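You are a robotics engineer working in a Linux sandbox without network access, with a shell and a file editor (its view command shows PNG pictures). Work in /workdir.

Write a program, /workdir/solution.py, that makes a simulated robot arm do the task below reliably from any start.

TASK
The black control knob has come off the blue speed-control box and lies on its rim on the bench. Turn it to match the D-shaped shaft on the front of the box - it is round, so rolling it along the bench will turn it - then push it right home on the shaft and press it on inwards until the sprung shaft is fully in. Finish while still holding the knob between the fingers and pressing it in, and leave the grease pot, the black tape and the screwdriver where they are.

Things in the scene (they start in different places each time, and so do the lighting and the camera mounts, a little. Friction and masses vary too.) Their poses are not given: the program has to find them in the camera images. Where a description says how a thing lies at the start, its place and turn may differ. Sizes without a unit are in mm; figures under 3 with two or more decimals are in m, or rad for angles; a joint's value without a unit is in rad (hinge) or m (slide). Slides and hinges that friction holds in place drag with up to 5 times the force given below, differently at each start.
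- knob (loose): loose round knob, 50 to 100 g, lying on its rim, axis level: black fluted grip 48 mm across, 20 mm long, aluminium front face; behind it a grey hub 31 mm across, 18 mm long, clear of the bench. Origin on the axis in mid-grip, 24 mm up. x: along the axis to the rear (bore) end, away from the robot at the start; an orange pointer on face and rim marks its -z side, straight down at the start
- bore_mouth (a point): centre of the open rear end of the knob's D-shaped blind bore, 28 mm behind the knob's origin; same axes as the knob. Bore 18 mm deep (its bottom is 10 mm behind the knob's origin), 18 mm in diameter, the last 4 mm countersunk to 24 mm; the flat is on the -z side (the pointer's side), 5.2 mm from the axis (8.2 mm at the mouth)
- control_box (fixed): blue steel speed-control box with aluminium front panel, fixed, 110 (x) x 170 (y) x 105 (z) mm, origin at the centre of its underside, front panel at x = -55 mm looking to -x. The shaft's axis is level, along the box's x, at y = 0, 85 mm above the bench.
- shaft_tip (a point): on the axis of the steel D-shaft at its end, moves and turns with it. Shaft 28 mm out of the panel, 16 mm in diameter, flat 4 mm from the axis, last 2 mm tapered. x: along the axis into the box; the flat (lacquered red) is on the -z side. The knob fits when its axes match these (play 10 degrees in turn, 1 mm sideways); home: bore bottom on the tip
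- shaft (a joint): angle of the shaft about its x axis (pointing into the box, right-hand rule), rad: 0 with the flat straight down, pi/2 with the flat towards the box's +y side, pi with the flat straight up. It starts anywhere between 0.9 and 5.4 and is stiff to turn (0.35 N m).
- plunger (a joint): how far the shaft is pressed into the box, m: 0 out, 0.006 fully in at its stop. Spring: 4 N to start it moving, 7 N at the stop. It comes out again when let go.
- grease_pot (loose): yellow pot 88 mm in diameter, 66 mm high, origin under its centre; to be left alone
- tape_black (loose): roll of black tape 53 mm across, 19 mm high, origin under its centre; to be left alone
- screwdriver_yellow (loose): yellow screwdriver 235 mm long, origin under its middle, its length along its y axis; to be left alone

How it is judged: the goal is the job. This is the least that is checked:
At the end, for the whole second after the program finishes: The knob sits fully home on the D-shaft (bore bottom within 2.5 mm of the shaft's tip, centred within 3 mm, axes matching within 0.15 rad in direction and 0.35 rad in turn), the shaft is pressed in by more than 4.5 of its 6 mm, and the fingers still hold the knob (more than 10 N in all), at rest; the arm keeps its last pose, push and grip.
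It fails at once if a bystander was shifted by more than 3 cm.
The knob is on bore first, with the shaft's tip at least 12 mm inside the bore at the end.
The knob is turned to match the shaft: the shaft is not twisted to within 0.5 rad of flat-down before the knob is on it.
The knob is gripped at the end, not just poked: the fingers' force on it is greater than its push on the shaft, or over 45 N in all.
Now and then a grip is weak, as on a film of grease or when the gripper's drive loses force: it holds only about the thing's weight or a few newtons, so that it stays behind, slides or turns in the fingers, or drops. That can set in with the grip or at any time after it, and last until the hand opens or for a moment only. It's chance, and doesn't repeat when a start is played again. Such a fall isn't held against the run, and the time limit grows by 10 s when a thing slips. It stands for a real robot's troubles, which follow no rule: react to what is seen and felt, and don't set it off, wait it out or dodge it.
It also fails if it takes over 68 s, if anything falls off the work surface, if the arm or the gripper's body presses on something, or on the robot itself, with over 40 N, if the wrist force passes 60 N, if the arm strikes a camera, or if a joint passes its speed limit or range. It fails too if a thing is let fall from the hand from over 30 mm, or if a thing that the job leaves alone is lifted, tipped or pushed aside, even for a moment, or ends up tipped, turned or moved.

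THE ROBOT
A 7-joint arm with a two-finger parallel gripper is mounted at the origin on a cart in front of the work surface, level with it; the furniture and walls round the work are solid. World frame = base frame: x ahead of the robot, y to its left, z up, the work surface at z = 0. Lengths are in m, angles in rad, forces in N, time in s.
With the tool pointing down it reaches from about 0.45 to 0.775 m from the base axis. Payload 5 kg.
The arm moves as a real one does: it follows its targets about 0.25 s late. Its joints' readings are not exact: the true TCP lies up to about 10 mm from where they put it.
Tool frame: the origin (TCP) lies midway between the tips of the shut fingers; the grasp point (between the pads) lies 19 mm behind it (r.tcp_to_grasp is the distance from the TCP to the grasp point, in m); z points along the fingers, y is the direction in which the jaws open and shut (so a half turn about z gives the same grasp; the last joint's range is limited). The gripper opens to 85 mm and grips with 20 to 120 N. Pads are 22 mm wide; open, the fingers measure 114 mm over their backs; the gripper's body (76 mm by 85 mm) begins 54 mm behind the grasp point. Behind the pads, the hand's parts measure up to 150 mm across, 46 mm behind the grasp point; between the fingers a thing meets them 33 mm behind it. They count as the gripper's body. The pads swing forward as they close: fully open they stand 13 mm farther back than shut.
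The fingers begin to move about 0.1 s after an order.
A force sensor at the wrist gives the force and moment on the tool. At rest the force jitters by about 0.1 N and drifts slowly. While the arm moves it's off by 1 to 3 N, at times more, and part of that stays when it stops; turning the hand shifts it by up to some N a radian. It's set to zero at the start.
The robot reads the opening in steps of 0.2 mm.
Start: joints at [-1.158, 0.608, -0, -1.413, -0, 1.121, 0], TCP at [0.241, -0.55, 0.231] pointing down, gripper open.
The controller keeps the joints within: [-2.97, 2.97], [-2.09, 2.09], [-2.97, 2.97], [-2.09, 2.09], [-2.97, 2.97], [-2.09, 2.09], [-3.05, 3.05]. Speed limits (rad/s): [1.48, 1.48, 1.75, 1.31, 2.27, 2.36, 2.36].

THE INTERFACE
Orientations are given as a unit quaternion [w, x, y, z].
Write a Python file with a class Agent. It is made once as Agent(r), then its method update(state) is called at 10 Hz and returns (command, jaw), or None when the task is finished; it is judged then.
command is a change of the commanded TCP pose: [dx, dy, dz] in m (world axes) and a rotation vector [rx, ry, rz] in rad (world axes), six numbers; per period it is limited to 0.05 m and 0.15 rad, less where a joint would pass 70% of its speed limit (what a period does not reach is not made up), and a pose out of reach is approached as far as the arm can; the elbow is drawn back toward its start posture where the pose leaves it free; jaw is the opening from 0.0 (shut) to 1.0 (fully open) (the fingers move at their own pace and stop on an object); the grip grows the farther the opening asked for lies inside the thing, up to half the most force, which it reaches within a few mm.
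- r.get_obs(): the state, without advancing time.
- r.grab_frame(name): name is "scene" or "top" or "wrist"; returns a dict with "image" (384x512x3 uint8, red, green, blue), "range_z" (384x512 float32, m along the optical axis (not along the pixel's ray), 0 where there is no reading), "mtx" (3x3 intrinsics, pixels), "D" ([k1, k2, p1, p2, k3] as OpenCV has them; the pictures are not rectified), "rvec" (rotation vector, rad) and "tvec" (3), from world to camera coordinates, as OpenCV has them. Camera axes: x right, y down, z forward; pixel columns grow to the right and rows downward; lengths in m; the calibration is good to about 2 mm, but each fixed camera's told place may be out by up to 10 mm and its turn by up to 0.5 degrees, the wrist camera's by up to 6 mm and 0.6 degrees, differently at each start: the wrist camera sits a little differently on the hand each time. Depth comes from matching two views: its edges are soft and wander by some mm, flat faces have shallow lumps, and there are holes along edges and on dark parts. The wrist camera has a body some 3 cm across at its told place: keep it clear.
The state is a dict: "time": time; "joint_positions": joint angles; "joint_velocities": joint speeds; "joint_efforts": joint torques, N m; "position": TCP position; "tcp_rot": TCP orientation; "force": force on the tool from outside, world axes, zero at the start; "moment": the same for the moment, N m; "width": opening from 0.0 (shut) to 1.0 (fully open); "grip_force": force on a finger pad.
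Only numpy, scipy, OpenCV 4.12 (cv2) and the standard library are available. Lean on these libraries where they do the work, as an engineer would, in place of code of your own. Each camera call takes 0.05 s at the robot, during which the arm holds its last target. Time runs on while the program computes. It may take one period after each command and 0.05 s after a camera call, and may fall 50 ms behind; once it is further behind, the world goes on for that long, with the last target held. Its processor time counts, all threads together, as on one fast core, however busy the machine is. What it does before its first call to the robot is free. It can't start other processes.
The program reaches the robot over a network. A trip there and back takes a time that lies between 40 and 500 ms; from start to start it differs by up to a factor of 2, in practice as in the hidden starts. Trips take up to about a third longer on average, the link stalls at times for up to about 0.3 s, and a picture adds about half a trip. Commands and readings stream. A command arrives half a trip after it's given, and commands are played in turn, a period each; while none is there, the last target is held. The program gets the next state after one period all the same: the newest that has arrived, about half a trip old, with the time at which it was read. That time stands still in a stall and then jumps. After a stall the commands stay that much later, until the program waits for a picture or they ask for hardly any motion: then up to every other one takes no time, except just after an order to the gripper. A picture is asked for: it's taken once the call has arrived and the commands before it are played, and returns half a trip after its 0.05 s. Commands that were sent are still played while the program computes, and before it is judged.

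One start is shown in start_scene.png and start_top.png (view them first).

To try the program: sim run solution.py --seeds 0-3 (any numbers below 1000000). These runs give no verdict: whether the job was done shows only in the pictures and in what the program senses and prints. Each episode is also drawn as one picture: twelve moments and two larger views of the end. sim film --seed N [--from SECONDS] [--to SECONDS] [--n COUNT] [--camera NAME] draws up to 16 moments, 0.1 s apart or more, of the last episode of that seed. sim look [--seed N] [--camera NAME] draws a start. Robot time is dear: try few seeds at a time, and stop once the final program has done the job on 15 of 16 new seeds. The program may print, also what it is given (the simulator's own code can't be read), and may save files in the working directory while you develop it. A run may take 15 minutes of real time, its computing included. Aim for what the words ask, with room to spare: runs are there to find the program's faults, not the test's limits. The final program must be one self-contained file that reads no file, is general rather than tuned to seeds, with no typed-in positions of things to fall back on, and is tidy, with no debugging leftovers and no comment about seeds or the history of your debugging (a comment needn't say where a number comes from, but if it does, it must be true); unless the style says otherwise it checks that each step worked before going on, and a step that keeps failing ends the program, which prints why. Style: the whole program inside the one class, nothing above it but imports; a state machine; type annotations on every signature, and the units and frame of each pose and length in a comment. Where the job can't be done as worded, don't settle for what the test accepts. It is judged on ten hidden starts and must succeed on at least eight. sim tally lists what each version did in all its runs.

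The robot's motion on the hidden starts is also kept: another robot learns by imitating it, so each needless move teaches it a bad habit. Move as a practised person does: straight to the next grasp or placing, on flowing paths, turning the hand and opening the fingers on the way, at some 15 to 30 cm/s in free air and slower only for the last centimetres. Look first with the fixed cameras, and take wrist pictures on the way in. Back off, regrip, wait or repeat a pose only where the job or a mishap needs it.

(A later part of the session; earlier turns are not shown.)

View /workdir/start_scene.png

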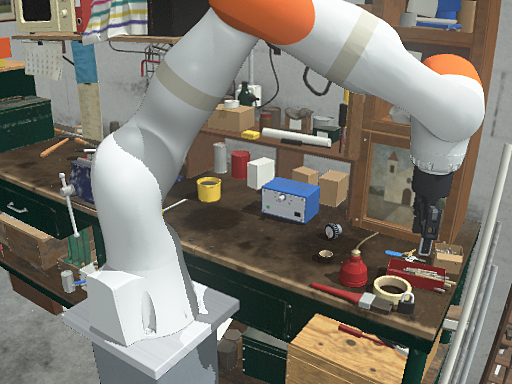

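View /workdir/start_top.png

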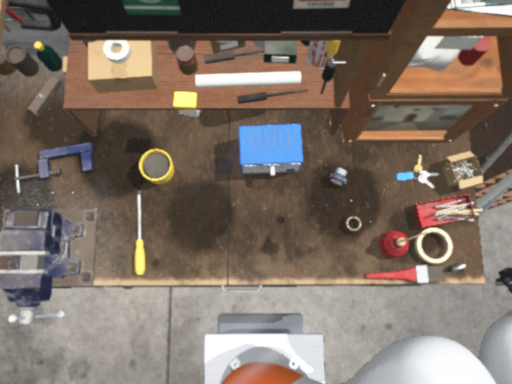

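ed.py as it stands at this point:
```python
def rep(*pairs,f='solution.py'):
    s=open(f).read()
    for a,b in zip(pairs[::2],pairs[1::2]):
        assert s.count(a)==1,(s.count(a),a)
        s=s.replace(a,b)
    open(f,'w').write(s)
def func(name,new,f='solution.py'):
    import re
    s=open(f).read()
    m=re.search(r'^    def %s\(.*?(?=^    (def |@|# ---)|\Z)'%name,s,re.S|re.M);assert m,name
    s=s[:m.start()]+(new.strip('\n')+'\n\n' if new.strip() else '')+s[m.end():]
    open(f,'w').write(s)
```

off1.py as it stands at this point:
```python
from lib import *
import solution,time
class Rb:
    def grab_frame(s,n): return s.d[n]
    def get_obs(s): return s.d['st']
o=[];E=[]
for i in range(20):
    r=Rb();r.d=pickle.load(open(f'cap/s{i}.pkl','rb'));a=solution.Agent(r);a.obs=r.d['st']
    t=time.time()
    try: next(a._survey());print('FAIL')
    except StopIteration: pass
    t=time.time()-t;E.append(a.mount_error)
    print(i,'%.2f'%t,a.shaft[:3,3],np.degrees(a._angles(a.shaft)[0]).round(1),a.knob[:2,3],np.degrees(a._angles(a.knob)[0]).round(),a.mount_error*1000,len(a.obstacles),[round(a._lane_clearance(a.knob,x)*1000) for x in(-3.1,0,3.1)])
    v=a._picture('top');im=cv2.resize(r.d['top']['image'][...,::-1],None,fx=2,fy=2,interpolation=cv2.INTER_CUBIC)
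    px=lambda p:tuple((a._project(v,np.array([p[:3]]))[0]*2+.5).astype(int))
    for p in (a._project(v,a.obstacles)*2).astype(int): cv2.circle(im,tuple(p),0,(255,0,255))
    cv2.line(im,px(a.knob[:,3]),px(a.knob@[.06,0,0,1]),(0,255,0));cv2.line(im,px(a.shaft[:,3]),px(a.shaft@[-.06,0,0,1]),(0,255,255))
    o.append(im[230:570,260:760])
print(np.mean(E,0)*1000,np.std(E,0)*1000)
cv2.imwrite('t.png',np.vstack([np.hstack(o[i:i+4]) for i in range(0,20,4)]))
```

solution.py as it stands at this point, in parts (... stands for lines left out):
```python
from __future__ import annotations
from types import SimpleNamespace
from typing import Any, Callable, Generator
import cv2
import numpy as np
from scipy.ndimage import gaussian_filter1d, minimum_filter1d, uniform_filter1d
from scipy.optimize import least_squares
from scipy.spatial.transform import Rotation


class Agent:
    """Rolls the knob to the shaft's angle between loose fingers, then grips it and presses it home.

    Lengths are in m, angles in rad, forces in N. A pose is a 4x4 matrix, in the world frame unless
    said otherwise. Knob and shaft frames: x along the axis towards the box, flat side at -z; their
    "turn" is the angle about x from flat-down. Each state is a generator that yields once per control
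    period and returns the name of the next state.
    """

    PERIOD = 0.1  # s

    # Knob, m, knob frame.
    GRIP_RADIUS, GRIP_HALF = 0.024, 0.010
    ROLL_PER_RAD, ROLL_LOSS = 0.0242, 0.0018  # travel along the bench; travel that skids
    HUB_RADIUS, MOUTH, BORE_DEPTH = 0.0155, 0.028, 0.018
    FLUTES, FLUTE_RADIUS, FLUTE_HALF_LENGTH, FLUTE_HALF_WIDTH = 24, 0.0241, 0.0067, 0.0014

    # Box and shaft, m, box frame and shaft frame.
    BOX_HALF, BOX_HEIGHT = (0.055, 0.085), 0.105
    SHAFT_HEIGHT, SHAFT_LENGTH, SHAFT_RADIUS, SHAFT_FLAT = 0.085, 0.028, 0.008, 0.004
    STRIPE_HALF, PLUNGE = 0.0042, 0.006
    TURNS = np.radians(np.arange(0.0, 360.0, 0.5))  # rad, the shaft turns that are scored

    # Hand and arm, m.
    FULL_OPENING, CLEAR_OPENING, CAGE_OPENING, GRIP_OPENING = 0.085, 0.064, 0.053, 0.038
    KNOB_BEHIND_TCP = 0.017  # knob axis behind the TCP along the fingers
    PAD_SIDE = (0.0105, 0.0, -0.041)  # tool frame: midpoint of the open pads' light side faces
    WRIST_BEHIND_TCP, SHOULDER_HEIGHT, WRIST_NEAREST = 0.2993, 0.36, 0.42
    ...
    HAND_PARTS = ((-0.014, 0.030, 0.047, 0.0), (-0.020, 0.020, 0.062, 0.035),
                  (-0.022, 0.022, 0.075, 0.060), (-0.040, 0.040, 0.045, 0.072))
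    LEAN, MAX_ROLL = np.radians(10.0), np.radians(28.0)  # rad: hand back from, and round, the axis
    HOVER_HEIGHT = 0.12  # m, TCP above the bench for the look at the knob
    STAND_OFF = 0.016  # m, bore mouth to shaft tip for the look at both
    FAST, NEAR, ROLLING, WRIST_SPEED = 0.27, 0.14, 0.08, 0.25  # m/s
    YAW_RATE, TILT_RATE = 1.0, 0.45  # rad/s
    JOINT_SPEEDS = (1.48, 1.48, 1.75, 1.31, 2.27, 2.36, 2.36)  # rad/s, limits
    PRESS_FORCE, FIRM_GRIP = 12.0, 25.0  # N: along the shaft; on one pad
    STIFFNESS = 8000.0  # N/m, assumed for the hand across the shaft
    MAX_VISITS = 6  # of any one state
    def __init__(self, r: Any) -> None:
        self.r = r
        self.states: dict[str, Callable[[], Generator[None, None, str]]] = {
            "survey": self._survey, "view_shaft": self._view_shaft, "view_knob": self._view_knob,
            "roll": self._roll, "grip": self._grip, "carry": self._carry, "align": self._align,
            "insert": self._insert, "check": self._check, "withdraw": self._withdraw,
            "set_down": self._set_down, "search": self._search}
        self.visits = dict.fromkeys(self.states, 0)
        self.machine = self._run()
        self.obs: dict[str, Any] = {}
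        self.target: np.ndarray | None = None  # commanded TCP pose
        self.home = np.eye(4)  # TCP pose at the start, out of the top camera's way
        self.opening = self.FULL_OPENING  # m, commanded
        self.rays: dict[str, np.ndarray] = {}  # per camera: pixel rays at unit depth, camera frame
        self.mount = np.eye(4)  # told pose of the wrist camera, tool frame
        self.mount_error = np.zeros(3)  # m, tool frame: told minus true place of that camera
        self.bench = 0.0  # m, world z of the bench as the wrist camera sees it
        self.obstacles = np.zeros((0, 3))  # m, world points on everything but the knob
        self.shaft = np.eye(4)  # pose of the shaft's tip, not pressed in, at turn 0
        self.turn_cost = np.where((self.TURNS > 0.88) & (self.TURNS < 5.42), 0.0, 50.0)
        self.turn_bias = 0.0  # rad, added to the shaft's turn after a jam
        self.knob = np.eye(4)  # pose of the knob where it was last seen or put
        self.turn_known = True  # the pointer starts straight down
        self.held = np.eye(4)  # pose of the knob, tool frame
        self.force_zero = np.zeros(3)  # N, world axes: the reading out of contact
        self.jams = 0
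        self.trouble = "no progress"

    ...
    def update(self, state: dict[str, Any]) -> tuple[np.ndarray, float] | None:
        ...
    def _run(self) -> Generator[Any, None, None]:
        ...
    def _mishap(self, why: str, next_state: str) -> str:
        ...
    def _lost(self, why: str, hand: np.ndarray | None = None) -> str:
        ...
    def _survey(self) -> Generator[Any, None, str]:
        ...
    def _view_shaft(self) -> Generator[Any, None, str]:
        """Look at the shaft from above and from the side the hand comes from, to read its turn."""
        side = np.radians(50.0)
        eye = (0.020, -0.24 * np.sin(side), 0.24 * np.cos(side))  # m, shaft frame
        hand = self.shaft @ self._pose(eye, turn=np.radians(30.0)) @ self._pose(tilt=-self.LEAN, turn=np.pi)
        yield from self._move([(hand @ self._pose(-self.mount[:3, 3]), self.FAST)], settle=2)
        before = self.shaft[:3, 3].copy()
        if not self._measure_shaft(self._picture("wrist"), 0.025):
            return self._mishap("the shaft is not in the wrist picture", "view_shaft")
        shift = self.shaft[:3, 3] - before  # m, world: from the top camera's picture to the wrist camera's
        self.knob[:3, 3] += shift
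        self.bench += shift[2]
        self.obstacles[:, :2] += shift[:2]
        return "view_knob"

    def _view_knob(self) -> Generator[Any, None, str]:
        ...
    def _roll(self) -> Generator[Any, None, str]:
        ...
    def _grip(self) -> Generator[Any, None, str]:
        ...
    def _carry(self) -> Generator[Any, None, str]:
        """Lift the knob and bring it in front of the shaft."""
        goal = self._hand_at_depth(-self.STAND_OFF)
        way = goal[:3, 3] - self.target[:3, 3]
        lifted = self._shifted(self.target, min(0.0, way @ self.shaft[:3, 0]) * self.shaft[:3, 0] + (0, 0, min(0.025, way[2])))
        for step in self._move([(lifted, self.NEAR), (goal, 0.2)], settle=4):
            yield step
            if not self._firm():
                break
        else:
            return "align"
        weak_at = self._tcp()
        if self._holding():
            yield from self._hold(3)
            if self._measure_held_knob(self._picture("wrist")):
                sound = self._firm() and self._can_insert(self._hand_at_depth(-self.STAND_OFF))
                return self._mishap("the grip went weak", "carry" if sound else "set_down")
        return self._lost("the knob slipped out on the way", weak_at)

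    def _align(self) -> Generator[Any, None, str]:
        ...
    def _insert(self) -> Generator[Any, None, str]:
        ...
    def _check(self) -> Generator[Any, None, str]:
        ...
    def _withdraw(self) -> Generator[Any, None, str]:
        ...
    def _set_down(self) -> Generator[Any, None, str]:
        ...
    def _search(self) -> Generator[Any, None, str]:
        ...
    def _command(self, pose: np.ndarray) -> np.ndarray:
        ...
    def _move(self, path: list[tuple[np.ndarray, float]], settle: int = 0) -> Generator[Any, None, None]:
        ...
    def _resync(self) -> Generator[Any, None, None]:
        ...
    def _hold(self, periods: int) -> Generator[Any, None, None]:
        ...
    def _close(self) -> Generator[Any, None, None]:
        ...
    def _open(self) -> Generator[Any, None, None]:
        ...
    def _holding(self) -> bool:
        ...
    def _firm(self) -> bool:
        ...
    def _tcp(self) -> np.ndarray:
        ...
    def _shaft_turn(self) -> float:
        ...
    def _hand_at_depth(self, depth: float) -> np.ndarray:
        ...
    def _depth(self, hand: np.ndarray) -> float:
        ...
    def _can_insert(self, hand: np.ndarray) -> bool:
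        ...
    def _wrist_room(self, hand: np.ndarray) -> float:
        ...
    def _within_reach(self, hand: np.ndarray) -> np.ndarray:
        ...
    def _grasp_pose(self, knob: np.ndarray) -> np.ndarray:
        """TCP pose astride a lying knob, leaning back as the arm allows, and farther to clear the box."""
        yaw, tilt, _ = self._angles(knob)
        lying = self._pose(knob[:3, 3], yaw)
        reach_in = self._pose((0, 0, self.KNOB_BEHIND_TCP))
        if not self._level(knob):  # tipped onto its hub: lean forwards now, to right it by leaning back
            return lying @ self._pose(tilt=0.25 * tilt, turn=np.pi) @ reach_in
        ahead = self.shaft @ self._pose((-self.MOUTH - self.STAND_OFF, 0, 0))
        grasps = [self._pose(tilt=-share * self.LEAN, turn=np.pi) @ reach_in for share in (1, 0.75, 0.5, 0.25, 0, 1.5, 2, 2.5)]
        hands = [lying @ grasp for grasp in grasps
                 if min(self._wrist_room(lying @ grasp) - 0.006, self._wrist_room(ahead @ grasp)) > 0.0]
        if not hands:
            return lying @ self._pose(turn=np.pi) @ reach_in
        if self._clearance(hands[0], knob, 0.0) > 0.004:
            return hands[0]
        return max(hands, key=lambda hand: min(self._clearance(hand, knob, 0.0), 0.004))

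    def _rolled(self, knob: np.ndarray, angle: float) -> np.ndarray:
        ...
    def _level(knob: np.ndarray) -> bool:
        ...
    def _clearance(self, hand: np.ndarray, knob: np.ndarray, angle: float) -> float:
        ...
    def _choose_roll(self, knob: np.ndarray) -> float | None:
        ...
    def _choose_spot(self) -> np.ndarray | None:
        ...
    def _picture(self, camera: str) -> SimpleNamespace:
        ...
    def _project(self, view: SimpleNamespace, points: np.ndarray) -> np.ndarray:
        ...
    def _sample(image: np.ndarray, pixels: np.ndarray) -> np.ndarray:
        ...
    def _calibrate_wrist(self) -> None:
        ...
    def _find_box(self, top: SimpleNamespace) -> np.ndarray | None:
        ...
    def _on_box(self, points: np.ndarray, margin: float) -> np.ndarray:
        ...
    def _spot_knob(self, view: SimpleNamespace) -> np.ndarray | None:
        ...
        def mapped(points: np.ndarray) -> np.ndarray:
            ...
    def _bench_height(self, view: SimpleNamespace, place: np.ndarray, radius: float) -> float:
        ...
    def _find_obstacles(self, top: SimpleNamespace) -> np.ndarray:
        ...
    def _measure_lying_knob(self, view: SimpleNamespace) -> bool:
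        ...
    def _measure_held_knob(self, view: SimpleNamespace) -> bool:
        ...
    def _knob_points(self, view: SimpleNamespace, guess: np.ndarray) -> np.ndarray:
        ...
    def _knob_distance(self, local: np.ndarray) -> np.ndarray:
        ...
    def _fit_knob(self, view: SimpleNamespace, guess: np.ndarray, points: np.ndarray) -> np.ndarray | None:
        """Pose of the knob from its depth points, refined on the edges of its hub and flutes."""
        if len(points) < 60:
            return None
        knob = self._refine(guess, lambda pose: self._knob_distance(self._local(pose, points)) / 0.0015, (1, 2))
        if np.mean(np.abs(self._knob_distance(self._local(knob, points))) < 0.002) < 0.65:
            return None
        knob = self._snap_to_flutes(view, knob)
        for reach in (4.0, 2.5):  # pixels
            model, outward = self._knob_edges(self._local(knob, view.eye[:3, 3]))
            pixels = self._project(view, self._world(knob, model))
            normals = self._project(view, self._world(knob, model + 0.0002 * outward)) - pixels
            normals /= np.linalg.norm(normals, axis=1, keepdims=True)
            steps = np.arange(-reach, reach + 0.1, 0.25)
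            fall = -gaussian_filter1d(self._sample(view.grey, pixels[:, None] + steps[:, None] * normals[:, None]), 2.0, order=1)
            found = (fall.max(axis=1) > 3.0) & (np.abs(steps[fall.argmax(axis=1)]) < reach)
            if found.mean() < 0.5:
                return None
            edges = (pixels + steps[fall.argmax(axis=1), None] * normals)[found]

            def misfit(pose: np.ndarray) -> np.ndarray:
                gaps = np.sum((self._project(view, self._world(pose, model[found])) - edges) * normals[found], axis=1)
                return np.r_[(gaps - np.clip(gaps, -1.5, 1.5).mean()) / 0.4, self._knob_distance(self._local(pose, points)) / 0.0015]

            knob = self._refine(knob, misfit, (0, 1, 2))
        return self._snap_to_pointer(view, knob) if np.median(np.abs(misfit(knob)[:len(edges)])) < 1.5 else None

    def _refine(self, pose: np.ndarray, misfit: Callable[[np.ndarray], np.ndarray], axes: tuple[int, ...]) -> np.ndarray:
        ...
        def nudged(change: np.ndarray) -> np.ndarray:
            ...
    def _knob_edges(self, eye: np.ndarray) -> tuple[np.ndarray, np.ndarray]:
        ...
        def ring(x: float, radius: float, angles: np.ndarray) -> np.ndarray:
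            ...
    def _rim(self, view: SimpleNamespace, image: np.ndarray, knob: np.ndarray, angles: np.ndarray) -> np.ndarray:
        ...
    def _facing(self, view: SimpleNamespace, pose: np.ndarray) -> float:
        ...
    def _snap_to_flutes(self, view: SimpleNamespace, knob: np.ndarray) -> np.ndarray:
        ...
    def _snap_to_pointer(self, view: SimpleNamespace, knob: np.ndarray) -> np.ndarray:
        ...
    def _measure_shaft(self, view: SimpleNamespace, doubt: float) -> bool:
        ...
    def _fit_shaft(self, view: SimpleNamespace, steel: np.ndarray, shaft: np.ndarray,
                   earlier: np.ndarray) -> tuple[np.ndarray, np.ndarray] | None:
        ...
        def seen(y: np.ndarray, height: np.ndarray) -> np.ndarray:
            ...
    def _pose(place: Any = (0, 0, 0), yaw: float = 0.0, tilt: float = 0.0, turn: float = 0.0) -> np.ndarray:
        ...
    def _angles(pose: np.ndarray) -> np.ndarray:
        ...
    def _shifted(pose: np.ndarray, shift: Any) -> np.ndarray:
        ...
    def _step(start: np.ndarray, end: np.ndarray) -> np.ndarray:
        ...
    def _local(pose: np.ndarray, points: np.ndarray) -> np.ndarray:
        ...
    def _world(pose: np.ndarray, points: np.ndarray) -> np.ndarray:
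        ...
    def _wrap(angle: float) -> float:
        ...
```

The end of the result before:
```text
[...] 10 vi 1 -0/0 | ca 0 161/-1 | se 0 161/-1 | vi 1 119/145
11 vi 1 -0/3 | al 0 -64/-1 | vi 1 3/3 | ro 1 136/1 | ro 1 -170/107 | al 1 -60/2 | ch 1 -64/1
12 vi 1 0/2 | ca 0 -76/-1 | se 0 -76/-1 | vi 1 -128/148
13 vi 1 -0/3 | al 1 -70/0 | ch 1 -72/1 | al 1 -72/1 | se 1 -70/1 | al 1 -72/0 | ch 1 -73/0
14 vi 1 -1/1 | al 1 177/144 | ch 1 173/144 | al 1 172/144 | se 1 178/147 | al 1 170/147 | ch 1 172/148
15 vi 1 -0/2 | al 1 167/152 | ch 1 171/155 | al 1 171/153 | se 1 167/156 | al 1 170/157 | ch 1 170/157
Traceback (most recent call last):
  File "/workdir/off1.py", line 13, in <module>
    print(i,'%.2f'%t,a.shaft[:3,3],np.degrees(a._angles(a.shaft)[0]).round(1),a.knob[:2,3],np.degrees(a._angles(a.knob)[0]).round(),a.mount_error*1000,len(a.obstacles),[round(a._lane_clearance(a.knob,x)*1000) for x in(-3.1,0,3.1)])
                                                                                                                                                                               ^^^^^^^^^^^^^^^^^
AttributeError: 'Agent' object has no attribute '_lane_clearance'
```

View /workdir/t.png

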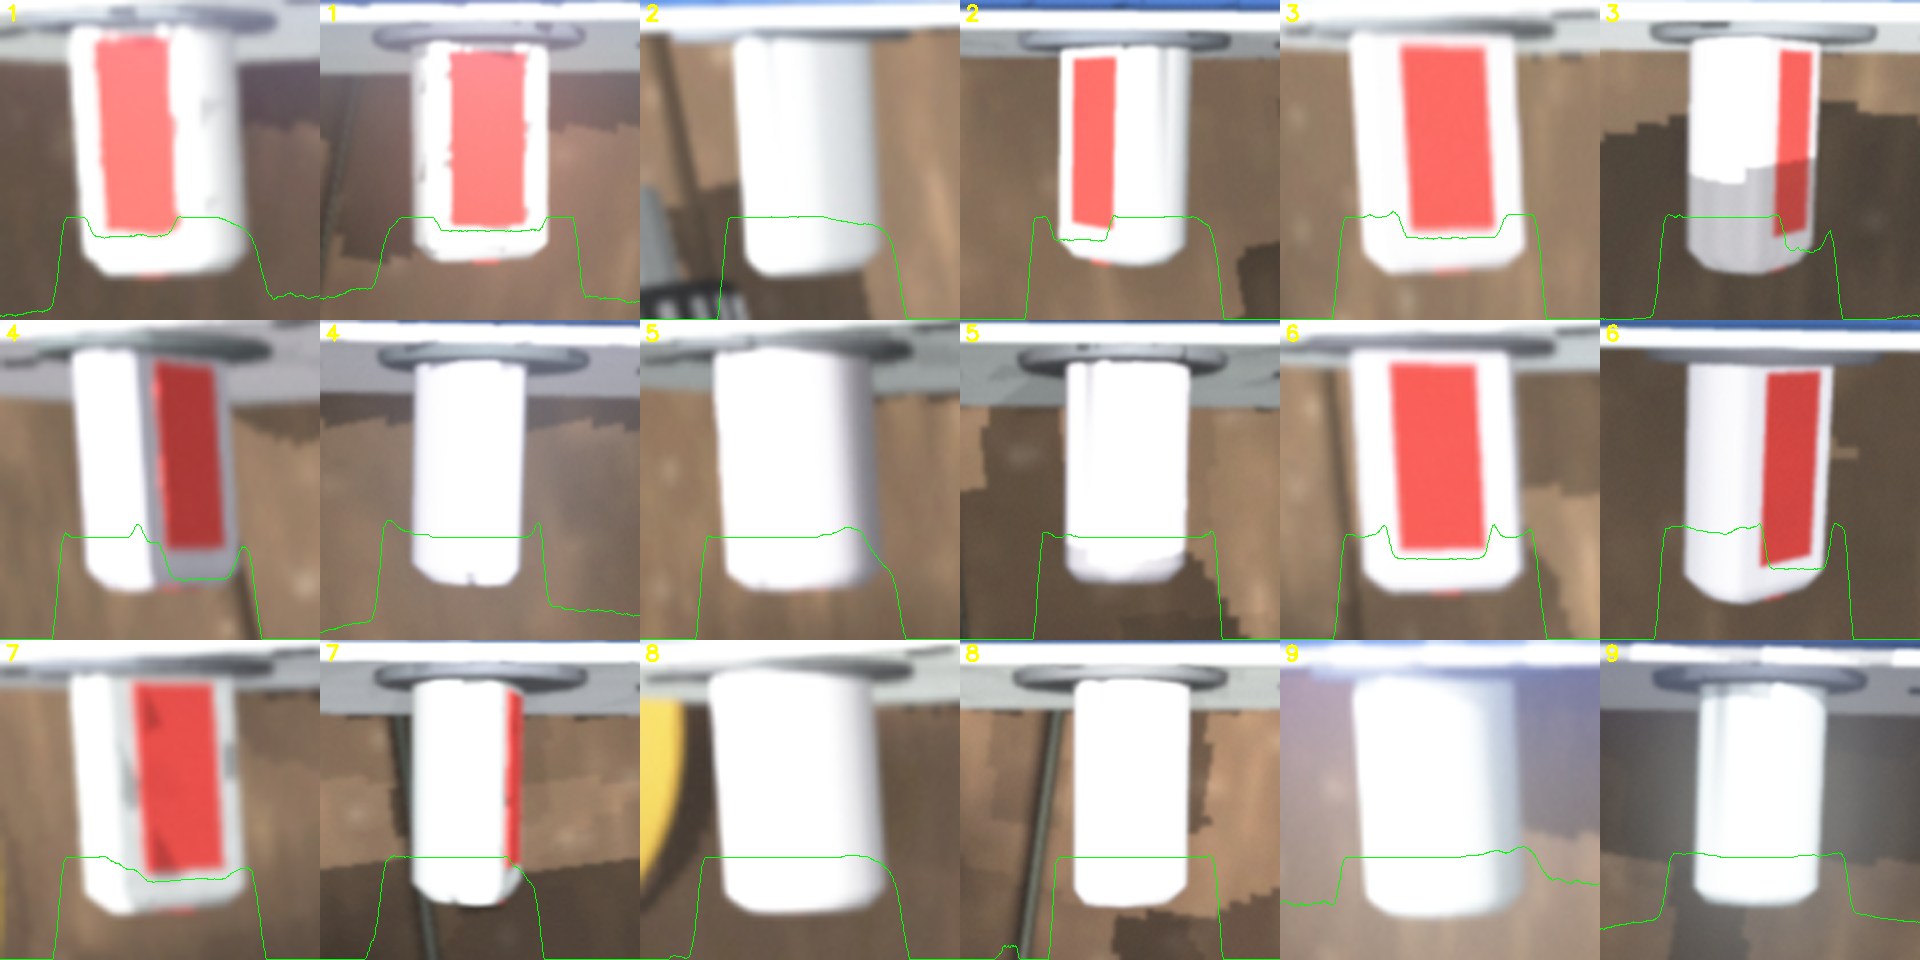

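```bash
cd /workdir; sed -i 's/a._lane_clearance(a.knob,x)/a._clearance(a._grasp_pose(a.knob),a.knob,x)/; s/cv2.circle(im,tuple(p),0,/cv2.circle(im,tuple(p),1,/; s/260:760/300:800/' off1.py; python3 off1.py | awk '{print $1,$2,$(NF-2),$(NF-1),$NF}' | tr '\n' ';'
```

View /workdir/t.png

```text
0 0.10 [21, 72, 89];1 0.09 [5, 21, 21];2 0.08 [52, 52, 52];3 0.08 [4, 4, -24];4 0.08 [-1000, 92, 70];5 0.08 [23, 43, 43];6 0.08 [66, 97, 97];7 0.08 [20, 76, 33];8 0.09 [38, 54, 60];9 0.09 [6, 25, -22];10 0.08 [55, 55, 44];11 0.08 [36, 36, 14];12 0.08 [64, 64, 35];13 0.09 [63, 96, -1000];14 0.09 [29, 29, -18];15 0.09 [14, 46, 20];16 0.09 [95, 99, 67];17 0.09 [32, 32, 32];18 0.08 [30, 30, 30];19 0.09 [61, 80, 75];[-0.1948 -0.6006 [2.523 2.3025 2.4422];
```

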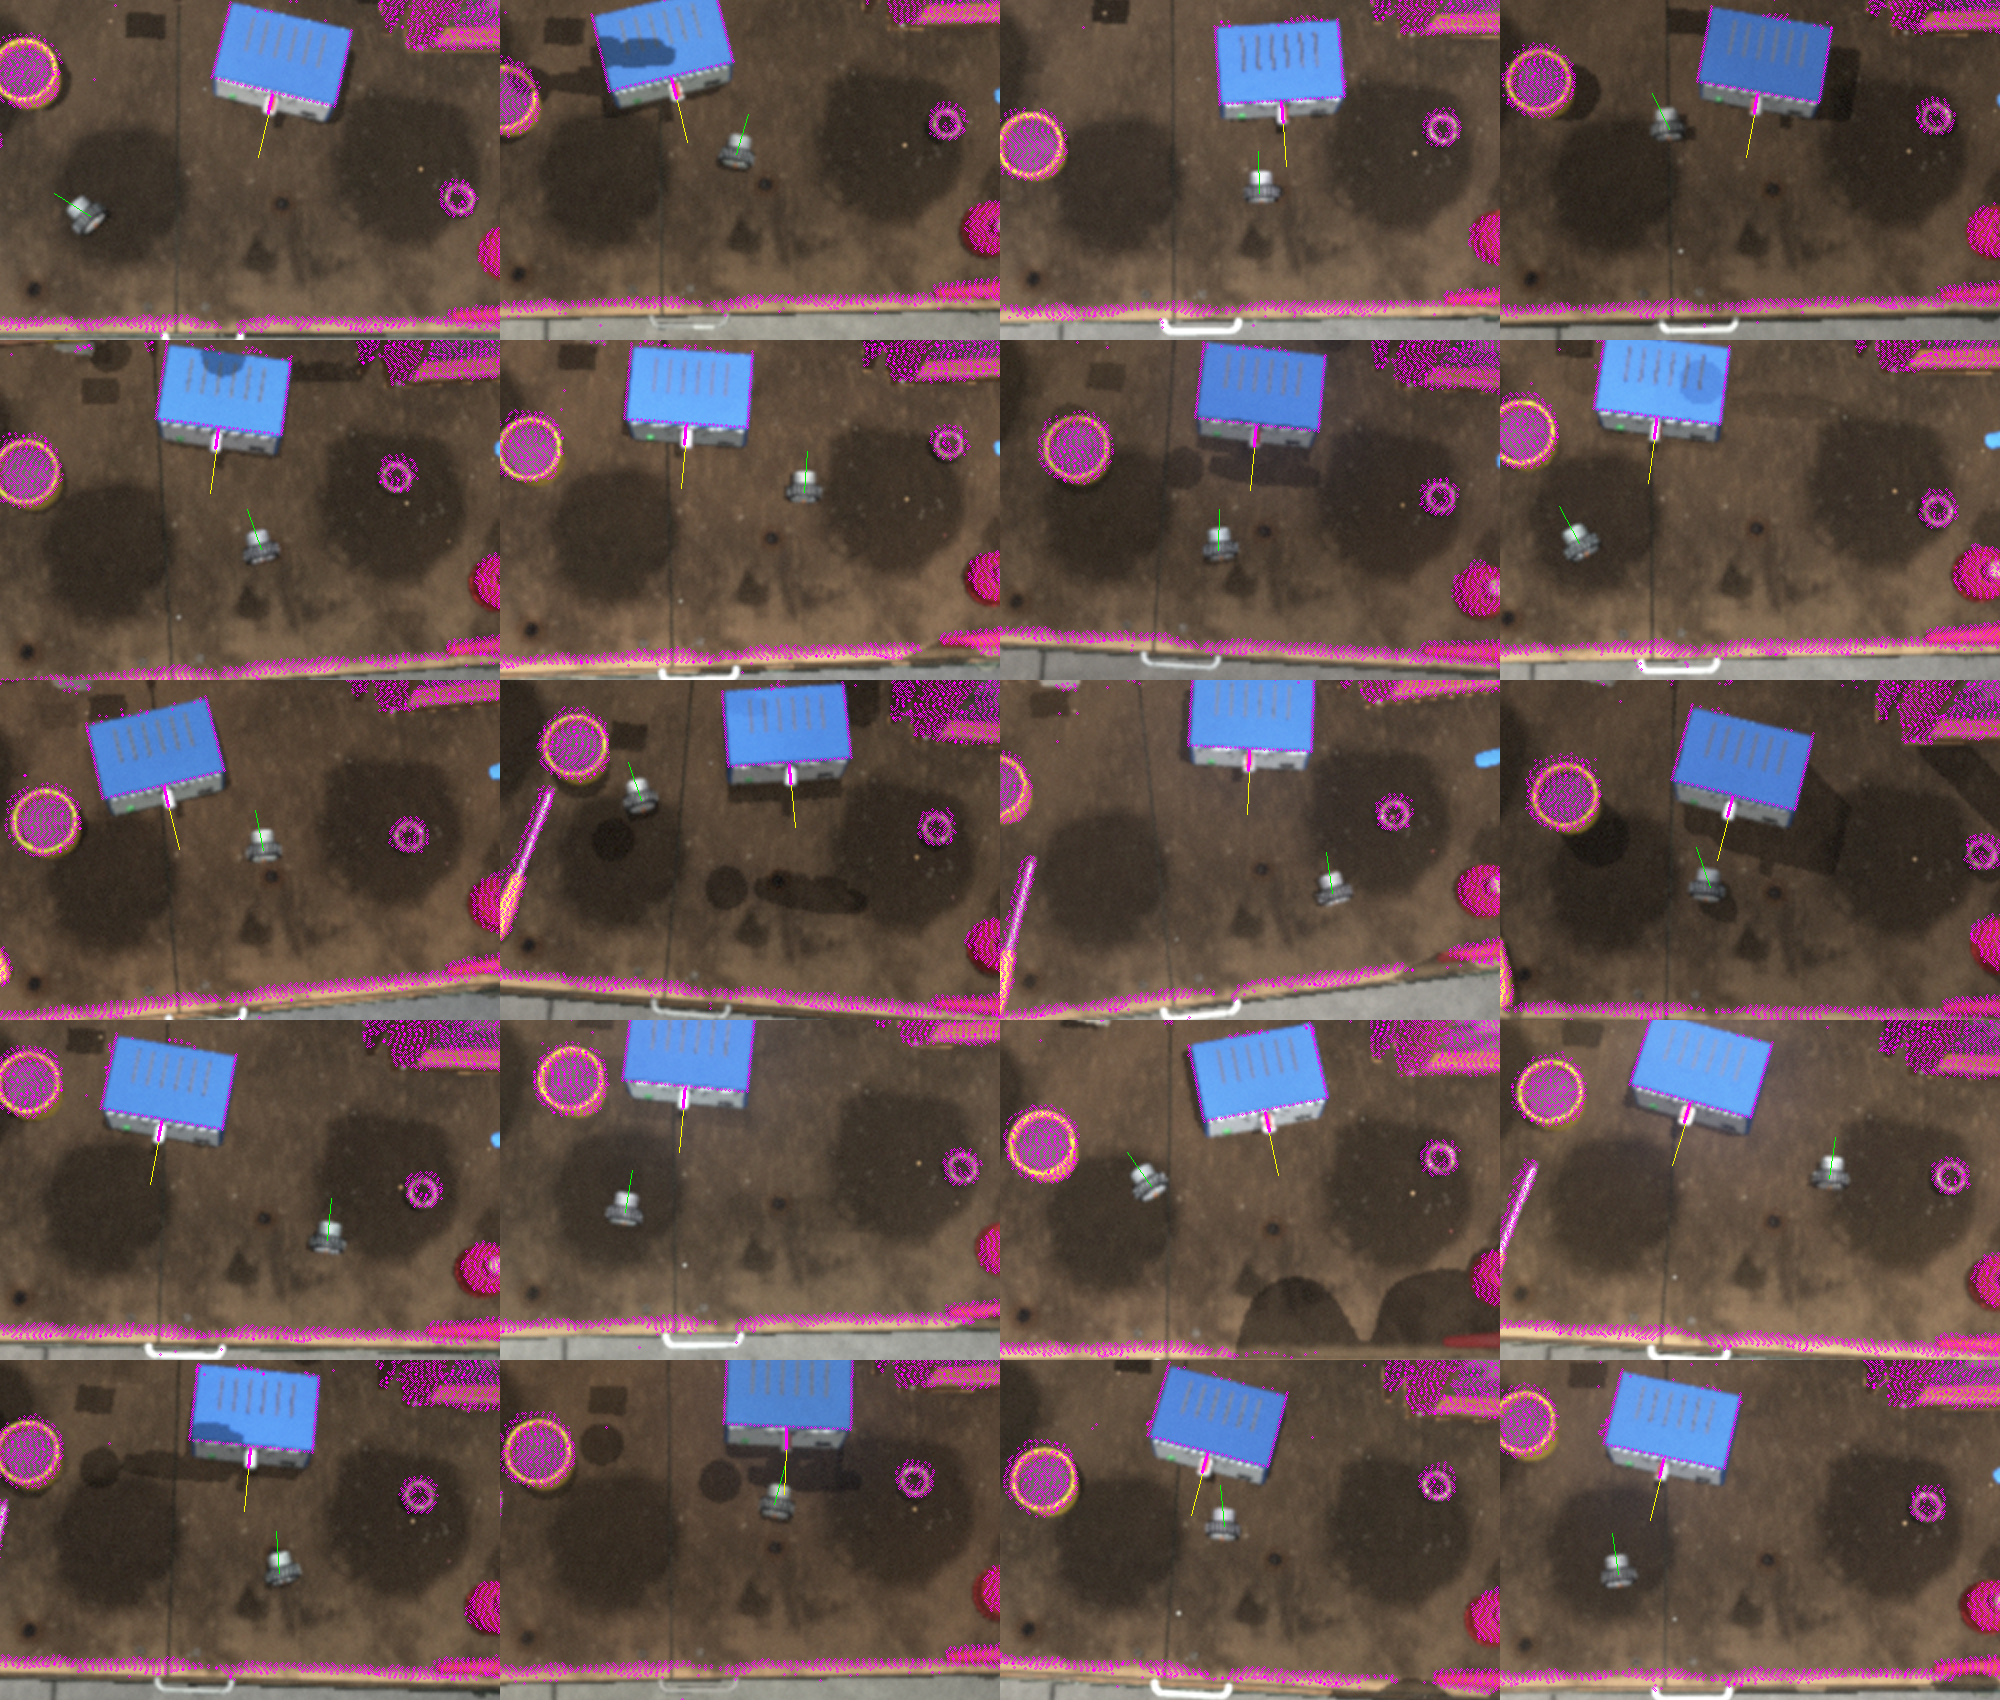

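```bash
cd /workdir; sed -n '/# ---* pictures/,/# ---* poses/p' solution.py | awk 'length>118' ; echo; awk 'length>120{print NR}' solution.py | tr '\n' ' '; sed -n '/def _find_obstacles/,/measuring the knob/p;/def _measure_lying/,/def _measure_held/p;/def _measure_shaft/,/--- poses/p' solution.py
```

```text
        blue = cv2.morphologyEx(cv2.morphologyEx(blue, cv2.MORPH_CLOSE, np.ones((3, 3))), cv2.MORPH_OPEN, np.ones((5, 5)))
            if abs(height - self.BOX_HEIGHT) < 0.03 and np.allclose(np.sqrt(3 * variances), self.BOX_HALF, atol=0.012):
        points = np.dstack([top.points[..., :2], np.maximum(height, 0.01)])[near & ((height > 0.018) | light) & (height < 0.3)][::3]
            fall = -gaussian_filter1d(self._sample(view.grey, pixels[:, None] + steps[:, None] * normals[:, None]), 2.0, order=1)
                return np.r_[(gaps - np.clip(gaps, -1.5, 1.5).mean()) / 0.4, self._knob_distance(self._local(pose, points)) / 0.0015]
    def _refine(self, pose: np.ndarray, misfit: Callable[[np.ndarray], np.ndarray], axes: tuple[int, ...]) -> np.ndarray:
            parts += [(ring(x, self.FLUTE_RADIUS, border), ring(0.0, side, flutes + np.pi / 2)) for x in (-0.005, 0.0, 0.005)]
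        warp = cv2.getPerspectiveTransform(np.float32([(0, 0), (len(ys) - 1, 0), (0, len(xs) - 1), (len(ys) - 1, len(xs) - 1)]),
        patch, red = (cv2.warpPerspective(image, warp, (len(ys), len(xs)), flags=cv2.INTER_LINEAR | cv2.WARP_INVERSE_MAP)
        band = seen(self.SHAFT_FLAT * np.sin(turns) + half * np.cos(turns), self.SHAFT_FLAT * np.cos(turns) - half * np.sin(turns))
        local = local[(np.abs(local[:, 0] - 0.011) < 0.007) & (np.abs(local[:, 1] - centres[best]) < 0.003) & (np.abs(local[:, 2]) < 0.014)]
            surface = np.minimum(surface, (self.SHAFT_FLAT - local[:, 1] * np.sin(turns[best, 0])) / np.cos(turns[best, 0]))
        self.debug = dict(w=width, stripe=np.ptp(stripe) if len(stripe) else 0, skew=skew, facing=facing, d=distance, own=self.TURNS[np.argmin(cost - earlier)], c=(cost - earlier).min(), patch=patch)

212 446 552 614 685 693 698 726 792 794 815 827 832 836     def _find_obstacles(self, top: SimpleNamespace) -> np.ndarray:
        """World points on the box and on all else that is raised, sunken or not bench-coloured."""
        height = cv2.medianBlur(np.where(top.valid, top.points[..., 2], 0).astype(np.float32), 5)
        near = top.valid & (np.linalg.norm(top.points[..., :2] - self.shaft[:2, 3], axis=2) < 0.55) & (height > -0.05)
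        height -= self._bench_height(top, self.shaft[:2, 3], 0.3)
        red = top.rgb[..., 0] / np.median(top.rgb[..., 0][near])
        light = (red > 1.7) | (cv2.morphologyEx(red, cv2.MORPH_TOPHAT, np.ones((7, 7))) > 0.5)
        _, labels, stats, _ = cv2.connectedComponentsWithStats(light.astype(np.uint8))
        light = cv2.dilate((light & (stats[labels, cv2.CC_STAT_AREA] >= 8)).astype(np.uint8), np.ones((5, 5))) > 0
        points = np.dstack([top.points[..., :2], np.maximum(height, 0.01)])[near & ((height > 0.018) | light) & (height < 0.3)][::3]
        tip = np.linalg.norm(points[:, :2] - (self.shaft @ (0.014, 0, 0, 1))[:2], axis=1) < 0.025
        knob = np.linalg.norm(points[:, :2] - (self.knob @ (0.005, 0, 0, 1))[:2], axis=1) < 0.048
        points = points[~(knob | tip | self._on_box(points, 0.015))]
        span = np.linspace(0.0, 1.0, 30)[:, None]
        x, y, z = self.SHAFT_LENGTH, self.BOX_HALF[1], self.BOX_HEIGHT - self.SHAFT_HEIGHT
        edges = (((x, -y, z), (x, y, z)), ((x, y, z), (x + 0.11, y, z)), ((x, -y, z), (x + 0.11, -y, z)),
                 ((0, 0, 0.008), (x, 0, 0.008)))  # m, shaft frame
        box = np.vstack([np.array(a) * (1 - span) + np.array(b) * span for a, b in edges])
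        return np.vstack([points, self._world(self.shaft, box)])

    # ------------------------------------------------------------------ measuring the knob
    def _measure_lying_knob(self, view: SimpleNamespace) -> bool:
        """Update the pose of the knob on the bench, and the bench's height."""
        self.bench = self._bench_height(view, self.knob[:2, 3], 0.08)
        points = self._knob_points(view, self.knob)
        points = points[points[:, 2] > self.bench + 0.008]
        if len(points) < 60:
            return False
        yaw, _, turn = self._angles(self.knob)
        middle = (*np.median(points[:, :2], axis=0), self.bench + self.GRIP_RADIUS)
        guesses = [self._pose(middle, yaw + swing, 0.0, turn) @ self._pose((-0.005, 0, 0))
                   for swing in (0.0, 1.0, -1.0, np.pi, 2.1, -2.1)]
        for guess in guesses:
            knob = self._fit_knob(view, guess, points)
            if knob is not None:
                self.knob = knob
                return True
        return False

    def _measure_held_knob(self, view: SimpleNamespace) -> bool:
    def _measure_shaft(self, view: SimpleNamespace, doubt: float) -> bool:
        """Update the shaft's pose and turn; its tip is known to within `doubt` (m)."""
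        steel = view.rgb[..., 2] - 3 * view.warmth + 4 * np.maximum(view.redness, 0.0)  # high on steel and lacquer
        local = self._local(self.shaft, view.points[view.smooth & (view.warmth > -30) & (steel > 90)])
        local = local[np.all(np.abs(local - (0.008, 0, 0)) < (doubt + 0.008, doubt + 0.008, 0.022), axis=1)]
        if len(local) < 100:
            return False
        end = np.percentile(local[:, 0], 2)
        local = local[local[:, 0] < end + 0.018]
        eye = self._local(self.shaft, view.eye[:3, 3])
        tip = np.median(local, axis=0) - 0.005 * eye * (0, 1, 1) / np.hypot(eye[1], eye[2])
        shaft = self.shaft @ self._pose((end, tip[1], tip[2]))
        earlier = self.turn_cost
        for _ in range(3):
            found = self._fit_shaft(view, steel, shaft, earlier)
            if found is None:
                return False
            shaft, cost = found
        self.shaft, self.turn_cost = shaft, cost - cost.min()
        return True

    def _fit_shaft(self, view: SimpleNamespace, steel: np.ndarray, shaft: np.ndarray,
                   earlier: np.ndarray) -> tuple[np.ndarray, np.ndarray] | None:
        """A better tip pose and the cost of each turn, from the shaft's outline and its red stripe."""
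        eye, facing = self._local(shaft, view.eye[:3, 3]), self._facing(view, shaft)
        sight = shaft @ self._pose(turn=facing)  # frame with the camera over -z
        distance = np.hypot(eye[1], eye[2])
        xs, ys = np.arange(-0.008, 0.0191, 0.0002), np.arange(-0.013, 0.01301, 0.00005)  # m, that frame
        corners = np.array([(xs[0], ys[0], 0), (xs[0], ys[-1], 0), (xs[-1], ys[0], 0), (xs[-1], ys[-1], 0)])
        warp = cv2.getPerspectiveTransform(np.float32([(0, 0), (len(ys) - 1, 0), (0, len(xs) - 1), (len(ys) - 1, len(xs) - 1)]),
                                           self._project(view, self._world(sight, corners)).astype(np.float32))
        patch, red = (cv2.warpPerspective(image, warp, (len(ys), len(xs)), flags=cv2.INTER_LINEAR | cv2.WARP_INVERSE_MAP)
                      for image in (steel, view.redness))
        body = xs > 0.004
        slope = gaussian_filter1d(patch[body], 4.0, axis=1, order=1)
        sides = np.array([ys[np.argmax(slope * (ys < -0.002), axis=1)], ys[np.argmin(slope * (ys > 0.002), axis=1)]])
        left, right = np.median(sides, axis=1)
        if not 0.0105 < right - left < 0.0185:
            return None
        middle = sides.mean(axis=0) - (left + right) / 2
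        straight = np.abs(middle) < 0.0006
        skew = np.polyfit(xs[body][straight], middle[straight], 1)[0] if straight.mean() > 0.6 else 0.0
        profile = np.median(red[body], axis=0) * ((ys > left) & (ys < right))
        stripe = ys[profile > max(0.5 * profile.max(), 30.0)]

        def seen(y: np.ndarray, height: np.ndarray) -> np.ndarray:
            return y * distance / (distance - height)

        turns = (self.TURNS - facing)[:, None]
        around = turns + np.linspace(np.pi / 3, 5 * np.pi / 3, 49)
        outline = seen(self.SHAFT_RADIUS * np.sin(around), self.SHAFT_RADIUS * np.cos(around))
        half = self.STRIPE_HALF * np.array([-1.0, 1.0])
        band = seen(self.SHAFT_FLAT * np.sin(turns) + half * np.cos(turns), self.SHAFT_FLAT * np.cos(turns) - half * np.sin(turns))
        centres = (outline.max(axis=1) + outline.min(axis=1)) / 2
        width = right - left - 0.0014 * distance  # bright steel spreads by about 0.6 pixel
        cost = 4 * np.log1p(((np.ptp(outline, axis=1) - width) / 0.0003) ** 2 / 3)
        cost += ((np.maximum(band[:, 1] - band[:, 0], 0.0) - (np.ptp(stripe) if len(stripe) else 0.0)) / 0.0005) ** 2
        if len(stripe):
            cost += ((band.mean(axis=1) - centres - (stripe[0] + stripe[-1] - left - right) / 2) / 0.00015) ** 2
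        cost = earlier + cost * min(1.0, 0.16 / distance) ** 2
        best = np.argmin(cost)
        across = (left + right) / 2 - centres[best]

        local = self._local(sight, view.points[view.smooth & (steel > 90)]) - (0, across, 0)
        local = local[(np.abs(local[:, 0] - 0.011) < 0.007) & (np.abs(local[:, 1] - centres[best]) < 0.003) & (np.abs(local[:, 2]) < 0.014)]
        if len(local) < 20:
            return None
        surface = np.sqrt(np.maximum(self.SHAFT_RADIUS ** 2 - local[:, 1] ** 2, 0.0))  # m, towards the camera
        if np.cos(turns[best, 0]) > 0.05:
            surface = np.minimum(surface, (self.SHAFT_FLAT - local[:, 1] * np.sin(turns[best, 0])) / np.cos(turns[best, 0]))
        lengthwise = gaussian_filter1d(patch[:, np.abs(ys - (left + right) / 2) < 0.002].mean(axis=1), 1.5, order=1)
        end = xs[np.argmax(lengthwise * (xs < 0.006))] + abs(eye[0]) * np.median(surface) / distance
        better = sight @ self._pose((end, across, np.median(local[:, 2] + surface)))
        self.debug = dict(w=width, stripe=np.ptp(stripe) if len(stripe) else 0, skew=skew, facing=facing, d=distance, own=self.TURNS[np.argmin(cost - earlier)], c=(cost - earlier).min(), patch=patch)
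        return self._pose(better[:3, 3], self._angles(shaft)[0] + 0.3 * skew * np.cos(facing), 0.0, 0.0), cost

    # ------------------------------------------------------------------ poses
```

```bash
cd /workdir; python3 - <<'E'
from ed import *
func('_fit_shaft','''
    def _fit_shaft(self, view: SimpleNamespace, steel: np.ndarray,
                   shaft: np.ndarray) -> tuple[np.ndarray, np.ndarray] | None:
        """A better tip pose and the new cost of each turn, from the shaft's outline and its red stripe."""
        eye, facing = self._local(shaft, view.eye[:3, 3]), self._facing(view, shaft)
        distance = np.hypot(eye[1], eye[2])
        sight = shaft @ self._pose(turn=facing)  # "sight frame": the shaft frame with -z to the camera
        xs, ys = np.arange(-0.008, 0.0191, 0.0002), np.arange(-0.013, 0.01301, 0.00005)  # m, sight frame
        last_row, last_column = len(xs) - 1, len(ys) - 1
        cells = [(0, 0), (last_column, 0), (0, last_row), (last_column, last_row)]
        corners = self._project(view, self._world(sight, np.array([(xs[row], ys[column], 0) for column, row in cells])))
        warp = cv2.getPerspectiveTransform(corners.astype(np.float32), np.float32(cells))
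        patch, red = (cv2.warpPerspective(image, warp, (len(ys), len(xs))) for image in (steel, view.redness))

        body = xs > 0.004
        slope = gaussian_filter1d(patch[body], 4.0, axis=1, order=1)
        sides = ys[[np.argmax(slope * (ys < -0.002), axis=1), np.argmin(slope * (ys > 0.002), axis=1)]]
        left, right = np.median(sides, axis=1)
        if not 0.0105 < right - left < 0.0185:
            return None
        middle = (left + right) / 2
        wander = sides.mean(axis=0) - middle
        straight = np.abs(wander) < 0.0006
        skew = np.polyfit(xs[body][straight], wander[straight], 1)[0] if straight.mean() > 0.6 else 0.0
        profile = np.median(red[body], axis=0) * ((ys > left) & (ys < right))
        stripe = ys[profile > max(0.5 * profile.max(), 30.0)] - middle
        cost, centres = self._score_turns(facing, distance, right - left, stripe)
        cost += self.turn_cost
        best = np.argmin(cost)

        x, y, z = self._local(sight, view.points[view.smooth & (steel > 90)]).T
        crest = (np.abs(x - 0.011) < 0.007) & (np.abs(y - middle) < 0.003) & (np.abs(z) < 0.014)
        if crest.sum() < 20:
            return None
        across, turn = middle - centres[best], self.TURNS[best] - facing
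        y, z = y[crest] - across, z[crest]
        surface = np.sqrt(np.maximum(self.SHAFT_RADIUS ** 2 - y ** 2, 0.0))  # m, from the axis to the camera
        if np.cos(turn) > 0.05:
            surface = np.minimum(surface, (self.SHAFT_FLAT - y * np.sin(turn)) / np.cos(turn))
        lengthwise = gaussian_filter1d(patch[:, np.abs(ys - middle) < 0.002].mean(axis=1), 1.5, order=1)
        end = xs[np.argmax(lengthwise * (xs < 0.006))] + abs(eye[0]) * np.median(surface) / distance
        tip = self._world(sight, np.array([end, across, np.median(z + surface)]))
        return self._pose(tip, self._angles(shaft)[0] + 0.3 * skew * np.cos(facing)), cost

    def _score_turns(self, facing: float, distance: float, width: float,
                     stripe: np.ndarray) -> tuple[np.ndarray, np.ndarray]:
        """For each turn: its misfit, and how far (m) the outline's middle would appear from the axis.

        The camera is `distance` (m) from the axis; it sees the outline `width` (m) wide, and red at the
        offsets `stripe` (m) from the outline's middle.
        """
        turns = (self.TURNS - facing)[:, None]

        def seen(sideways: np.ndarray, out: np.ndarray) -> np.ndarray:
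            """Apparent offsets (m) of points of the cross-section, given along and out from the flat."""
            nearer = out * np.cos(turns) - sideways * np.sin(turns)
            return (out * np.sin(turns) + sideways * np.cos(turns)) * distance / (distance - nearer)

        corner = np.arccos(self.SHAFT_FLAT / self.SHAFT_RADIUS)
        arc = np.linspace(corner, 2 * np.pi - corner, 49)
        outline = seen(self.SHAFT_RADIUS * np.sin(arc), self.SHAFT_RADIUS * np.cos(arc))
        band = seen(self.STRIPE_HALF * np.array([-1.0, 1.0]), np.full(2, self.SHAFT_FLAT))
        centres = (outline.max(axis=1) + outline.min(axis=1)) / 2
        width -= 0.0014 * distance  # bright steel spreads by about 0.6 pixel
        cost = 4 * np.log1p(((np.ptp(outline, axis=1) - width) / 0.0003) ** 2 / 3)
        red_width = np.ptp(stripe) if len(stripe) else 0.0
        cost += ((np.maximum(band[:, 1] - band[:, 0], 0.0) - red_width) / 0.0005) ** 2
        if len(stripe):
            cost += ((band.mean(axis=1) - centres - (stripe[0] + stripe[-1]) / 2) / 0.00015) ** 2
        return cost * min(1.0, 0.16 / distance) ** 2, centres
''')
func('_find_obstacles','''
    def _find_obstacles(self, top: SimpleNamespace) -> np.ndarray:
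        """World points (m) on the box's edges, the shaft, and all but the knob that is raised or light."""
        height = cv2.medianBlur(np.where(top.valid, top.points[..., 2], 0).astype(np.float32), 5)
        near = top.valid & (np.linalg.norm(top.points[..., :2] - self.shaft[:2, 3], axis=2) < 0.55)
        near &= (height > -0.05) & (height < 0.3) & (np.abs(top.points[..., 2] - height) < 0.012)
        height -= self._bench_height(top, self.shaft[:2, 3], 0.3)
        red = top.rgb[..., 0] / np.median(top.rgb[..., 0][near])
        light = (red > 1.7) | (cv2.morphologyEx(red, cv2.MORPH_TOPHAT, np.ones((7, 7))) > 0.5)
        _, labels, stats, _ = cv2.connectedComponentsWithStats(light.astype(np.uint8))
        light = cv2.dilate((light & (stats[labels, cv2.CC_STAT_AREA] >= 8)).astype(np.uint8), np.ones((5, 5))) > 0
        points = np.dstack([top.points[..., :2], np.maximum(height, 0.01)])[near & ((height > 0.018) | light)][::3]
        tip = np.linalg.norm(points[:, :2] - (self.shaft @ (0.014, 0, 0, 1))[:2], axis=1) < 0.025
        knob = np.linalg.norm(points[:, :2] - (self.knob @ (0.005, 0, 0, 1))[:2], axis=1) < 0.052
        points = points[~(knob | tip | self._on_box(points, 0.015))]
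        front, back = self.SHAFT_LENGTH, self.SHAFT_LENGTH + 2 * self.BOX_HALF[0]  # m, shaft frame, as are:
        side, lid, crest = self.BOX_HALF[1], self.BOX_HEIGHT - self.SHAFT_HEIGHT, self.SHAFT_RADIUS
        edges = (((front, -side, lid), (front, side, lid)), ((front, side, lid), (back, side, lid)),
                 ((front, -side, lid), (back, -side, lid)), ((0, 0, crest), (front, 0, crest)))
        return np.vstack([points] + [self._world(self.shaft, np.linspace(*edge, 30)) for edge in edges])
''')
rep('''        earlier = self.turn_cost
''','',"self._fit_shaft(view, steel, shaft, earlier)","self._fit_shaft(view, steel, shaft)",
"side = np.radians(50.0)","side = np.radians(56.0 - 6.0 * self.visits[\"view_shaft\"])  # a retry sees it against another background",
'''        lifted = self._shifted(self.target, min(0.0, way @ self.shaft[:3, 0]) * self.shaft[:3, 0] + (0, 0, min(0.025, way[2])))
''','''        back = min(0.0, way @ self.shaft[:3, 0]) * self.shaft[:3, 0]  # m, world: out from beside the box
        lifted = self._shifted(self.target, back + (0, 0, min(0.025, way[2])))
''',
'''        grasps = [self._pose(tilt=-share * self.LEAN, turn=np.pi) @ reach_in for share in (1, 0.75, 0.5, 0.25, 0, 1.5, 2, 2.5)]
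''','''        grasps = [self._pose(tilt=-share * self.LEAN, turn=np.pi) @ reach_in  # TCP poses, knob frame
                  for share in (1, 0.75, 0.5, 0.25, 0, 1.5, 2, 2.5)]
''',
'''        blue = cv2.morphologyEx(cv2.morphologyEx(blue, cv2.MORPH_CLOSE, np.ones((3, 3))), cv2.MORPH_OPEN, np.ones((5, 5)))
''','''        blue = cv2.morphologyEx(blue, cv2.MORPH_CLOSE, np.ones((3, 3)))
        blue = cv2.morphologyEx(blue, cv2.MORPH_OPEN, np.ones((5, 5)))
''',
'''            fall = -gaussian_filter1d(self._sample(view.grey, pixels[:, None] + steps[:, None] * normals[:, None]), 2.0, order=1)
''','''            profiles = self._sample(view.grey, pixels[:, None] + steps[:, None] * normals[:, None])
            fall = -gaussian_filter1d(profiles, 2.0, order=1)
''',
'''                return np.r_[(gaps - np.clip(gaps, -1.5, 1.5).mean()) / 0.4, self._knob_distance(self._local(pose, points)) / 0.0015]
''','''                spread = np.clip(gaps, -1.5, 1.5).mean()  # pixels by which light parts look too large
                return np.r_[(gaps - spread) / 0.4, depth_misfit(pose)]
''',
'''        knob = self._refine(guess, lambda pose: self._knob_distance(self._local(pose, points)) / 0.0015, (1, 2))
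        if np.mean(np.abs(self._knob_distance(self._local(knob, points))) < 0.002) < 0.65:
''','''
        def depth_misfit(pose: np.ndarray) -> np.ndarray:
            return self._knob_distance(self._local(pose, points)) / 0.0015

        knob = self._refine(guess, depth_misfit, (1, 2))
        if np.mean(np.abs(depth_misfit(knob)) < 1.35) < 0.65:
''',
'''    def _refine(self, pose: np.ndarray, misfit: Callable[[np.ndarray], np.ndarray], axes: tuple[int, ...]) -> np.ndarray:''',
'''    def _refine(self, pose: np.ndarray, misfit: Callable[[np.ndarray], np.ndarray],
                axes: tuple[int, ...]) -> np.ndarray:''',
'''            parts += [(ring(x, self.FLUTE_RADIUS, border), ring(0.0, side, flutes + np.pi / 2)) for x in (-0.005, 0.0, 0.005)]
''','''            parts += [(ring(x, self.FLUTE_RADIUS, border), ring(0.0, side, flutes + np.pi / 2))
                      for x in (-0.005, 0.0, 0.005)]
''',
"Callable[[], Generator[None, None, str]]","Callable[[], Generator[Any, None, str]]",
'''Each state is a generator that yields once per control
    period and returns the name of the next state.''','''Each state is a generator that yields one command per
    control period (None to hold still) and returns the name of the next state. A shaft "depth" is how far
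    the bore's mouth has passed the place of the shaft's free tip.''',
'''        self.turn_cost = np.where((self.TURNS > 0.88) & (self.TURNS < 5.42), 0.0, 50.0)
''','''        self.turn_cost = np.where((self.TURNS > 0.88) & (self.TURNS < 5.42), 0.0, 50.0)  # misfit of each turn
''',
'''    SHAFT_HEIGHT,''','''    SHAFT_HEIGHT,''' ) if False else None
E
git status 2>/dev/null; grep -c debug solution.py; grep -n "earlier" solution.py
```

```text
0
775:        earlier = self.turn_cost
777:            found = self._fit_shaft(view, steel, shaft, earlier)
```

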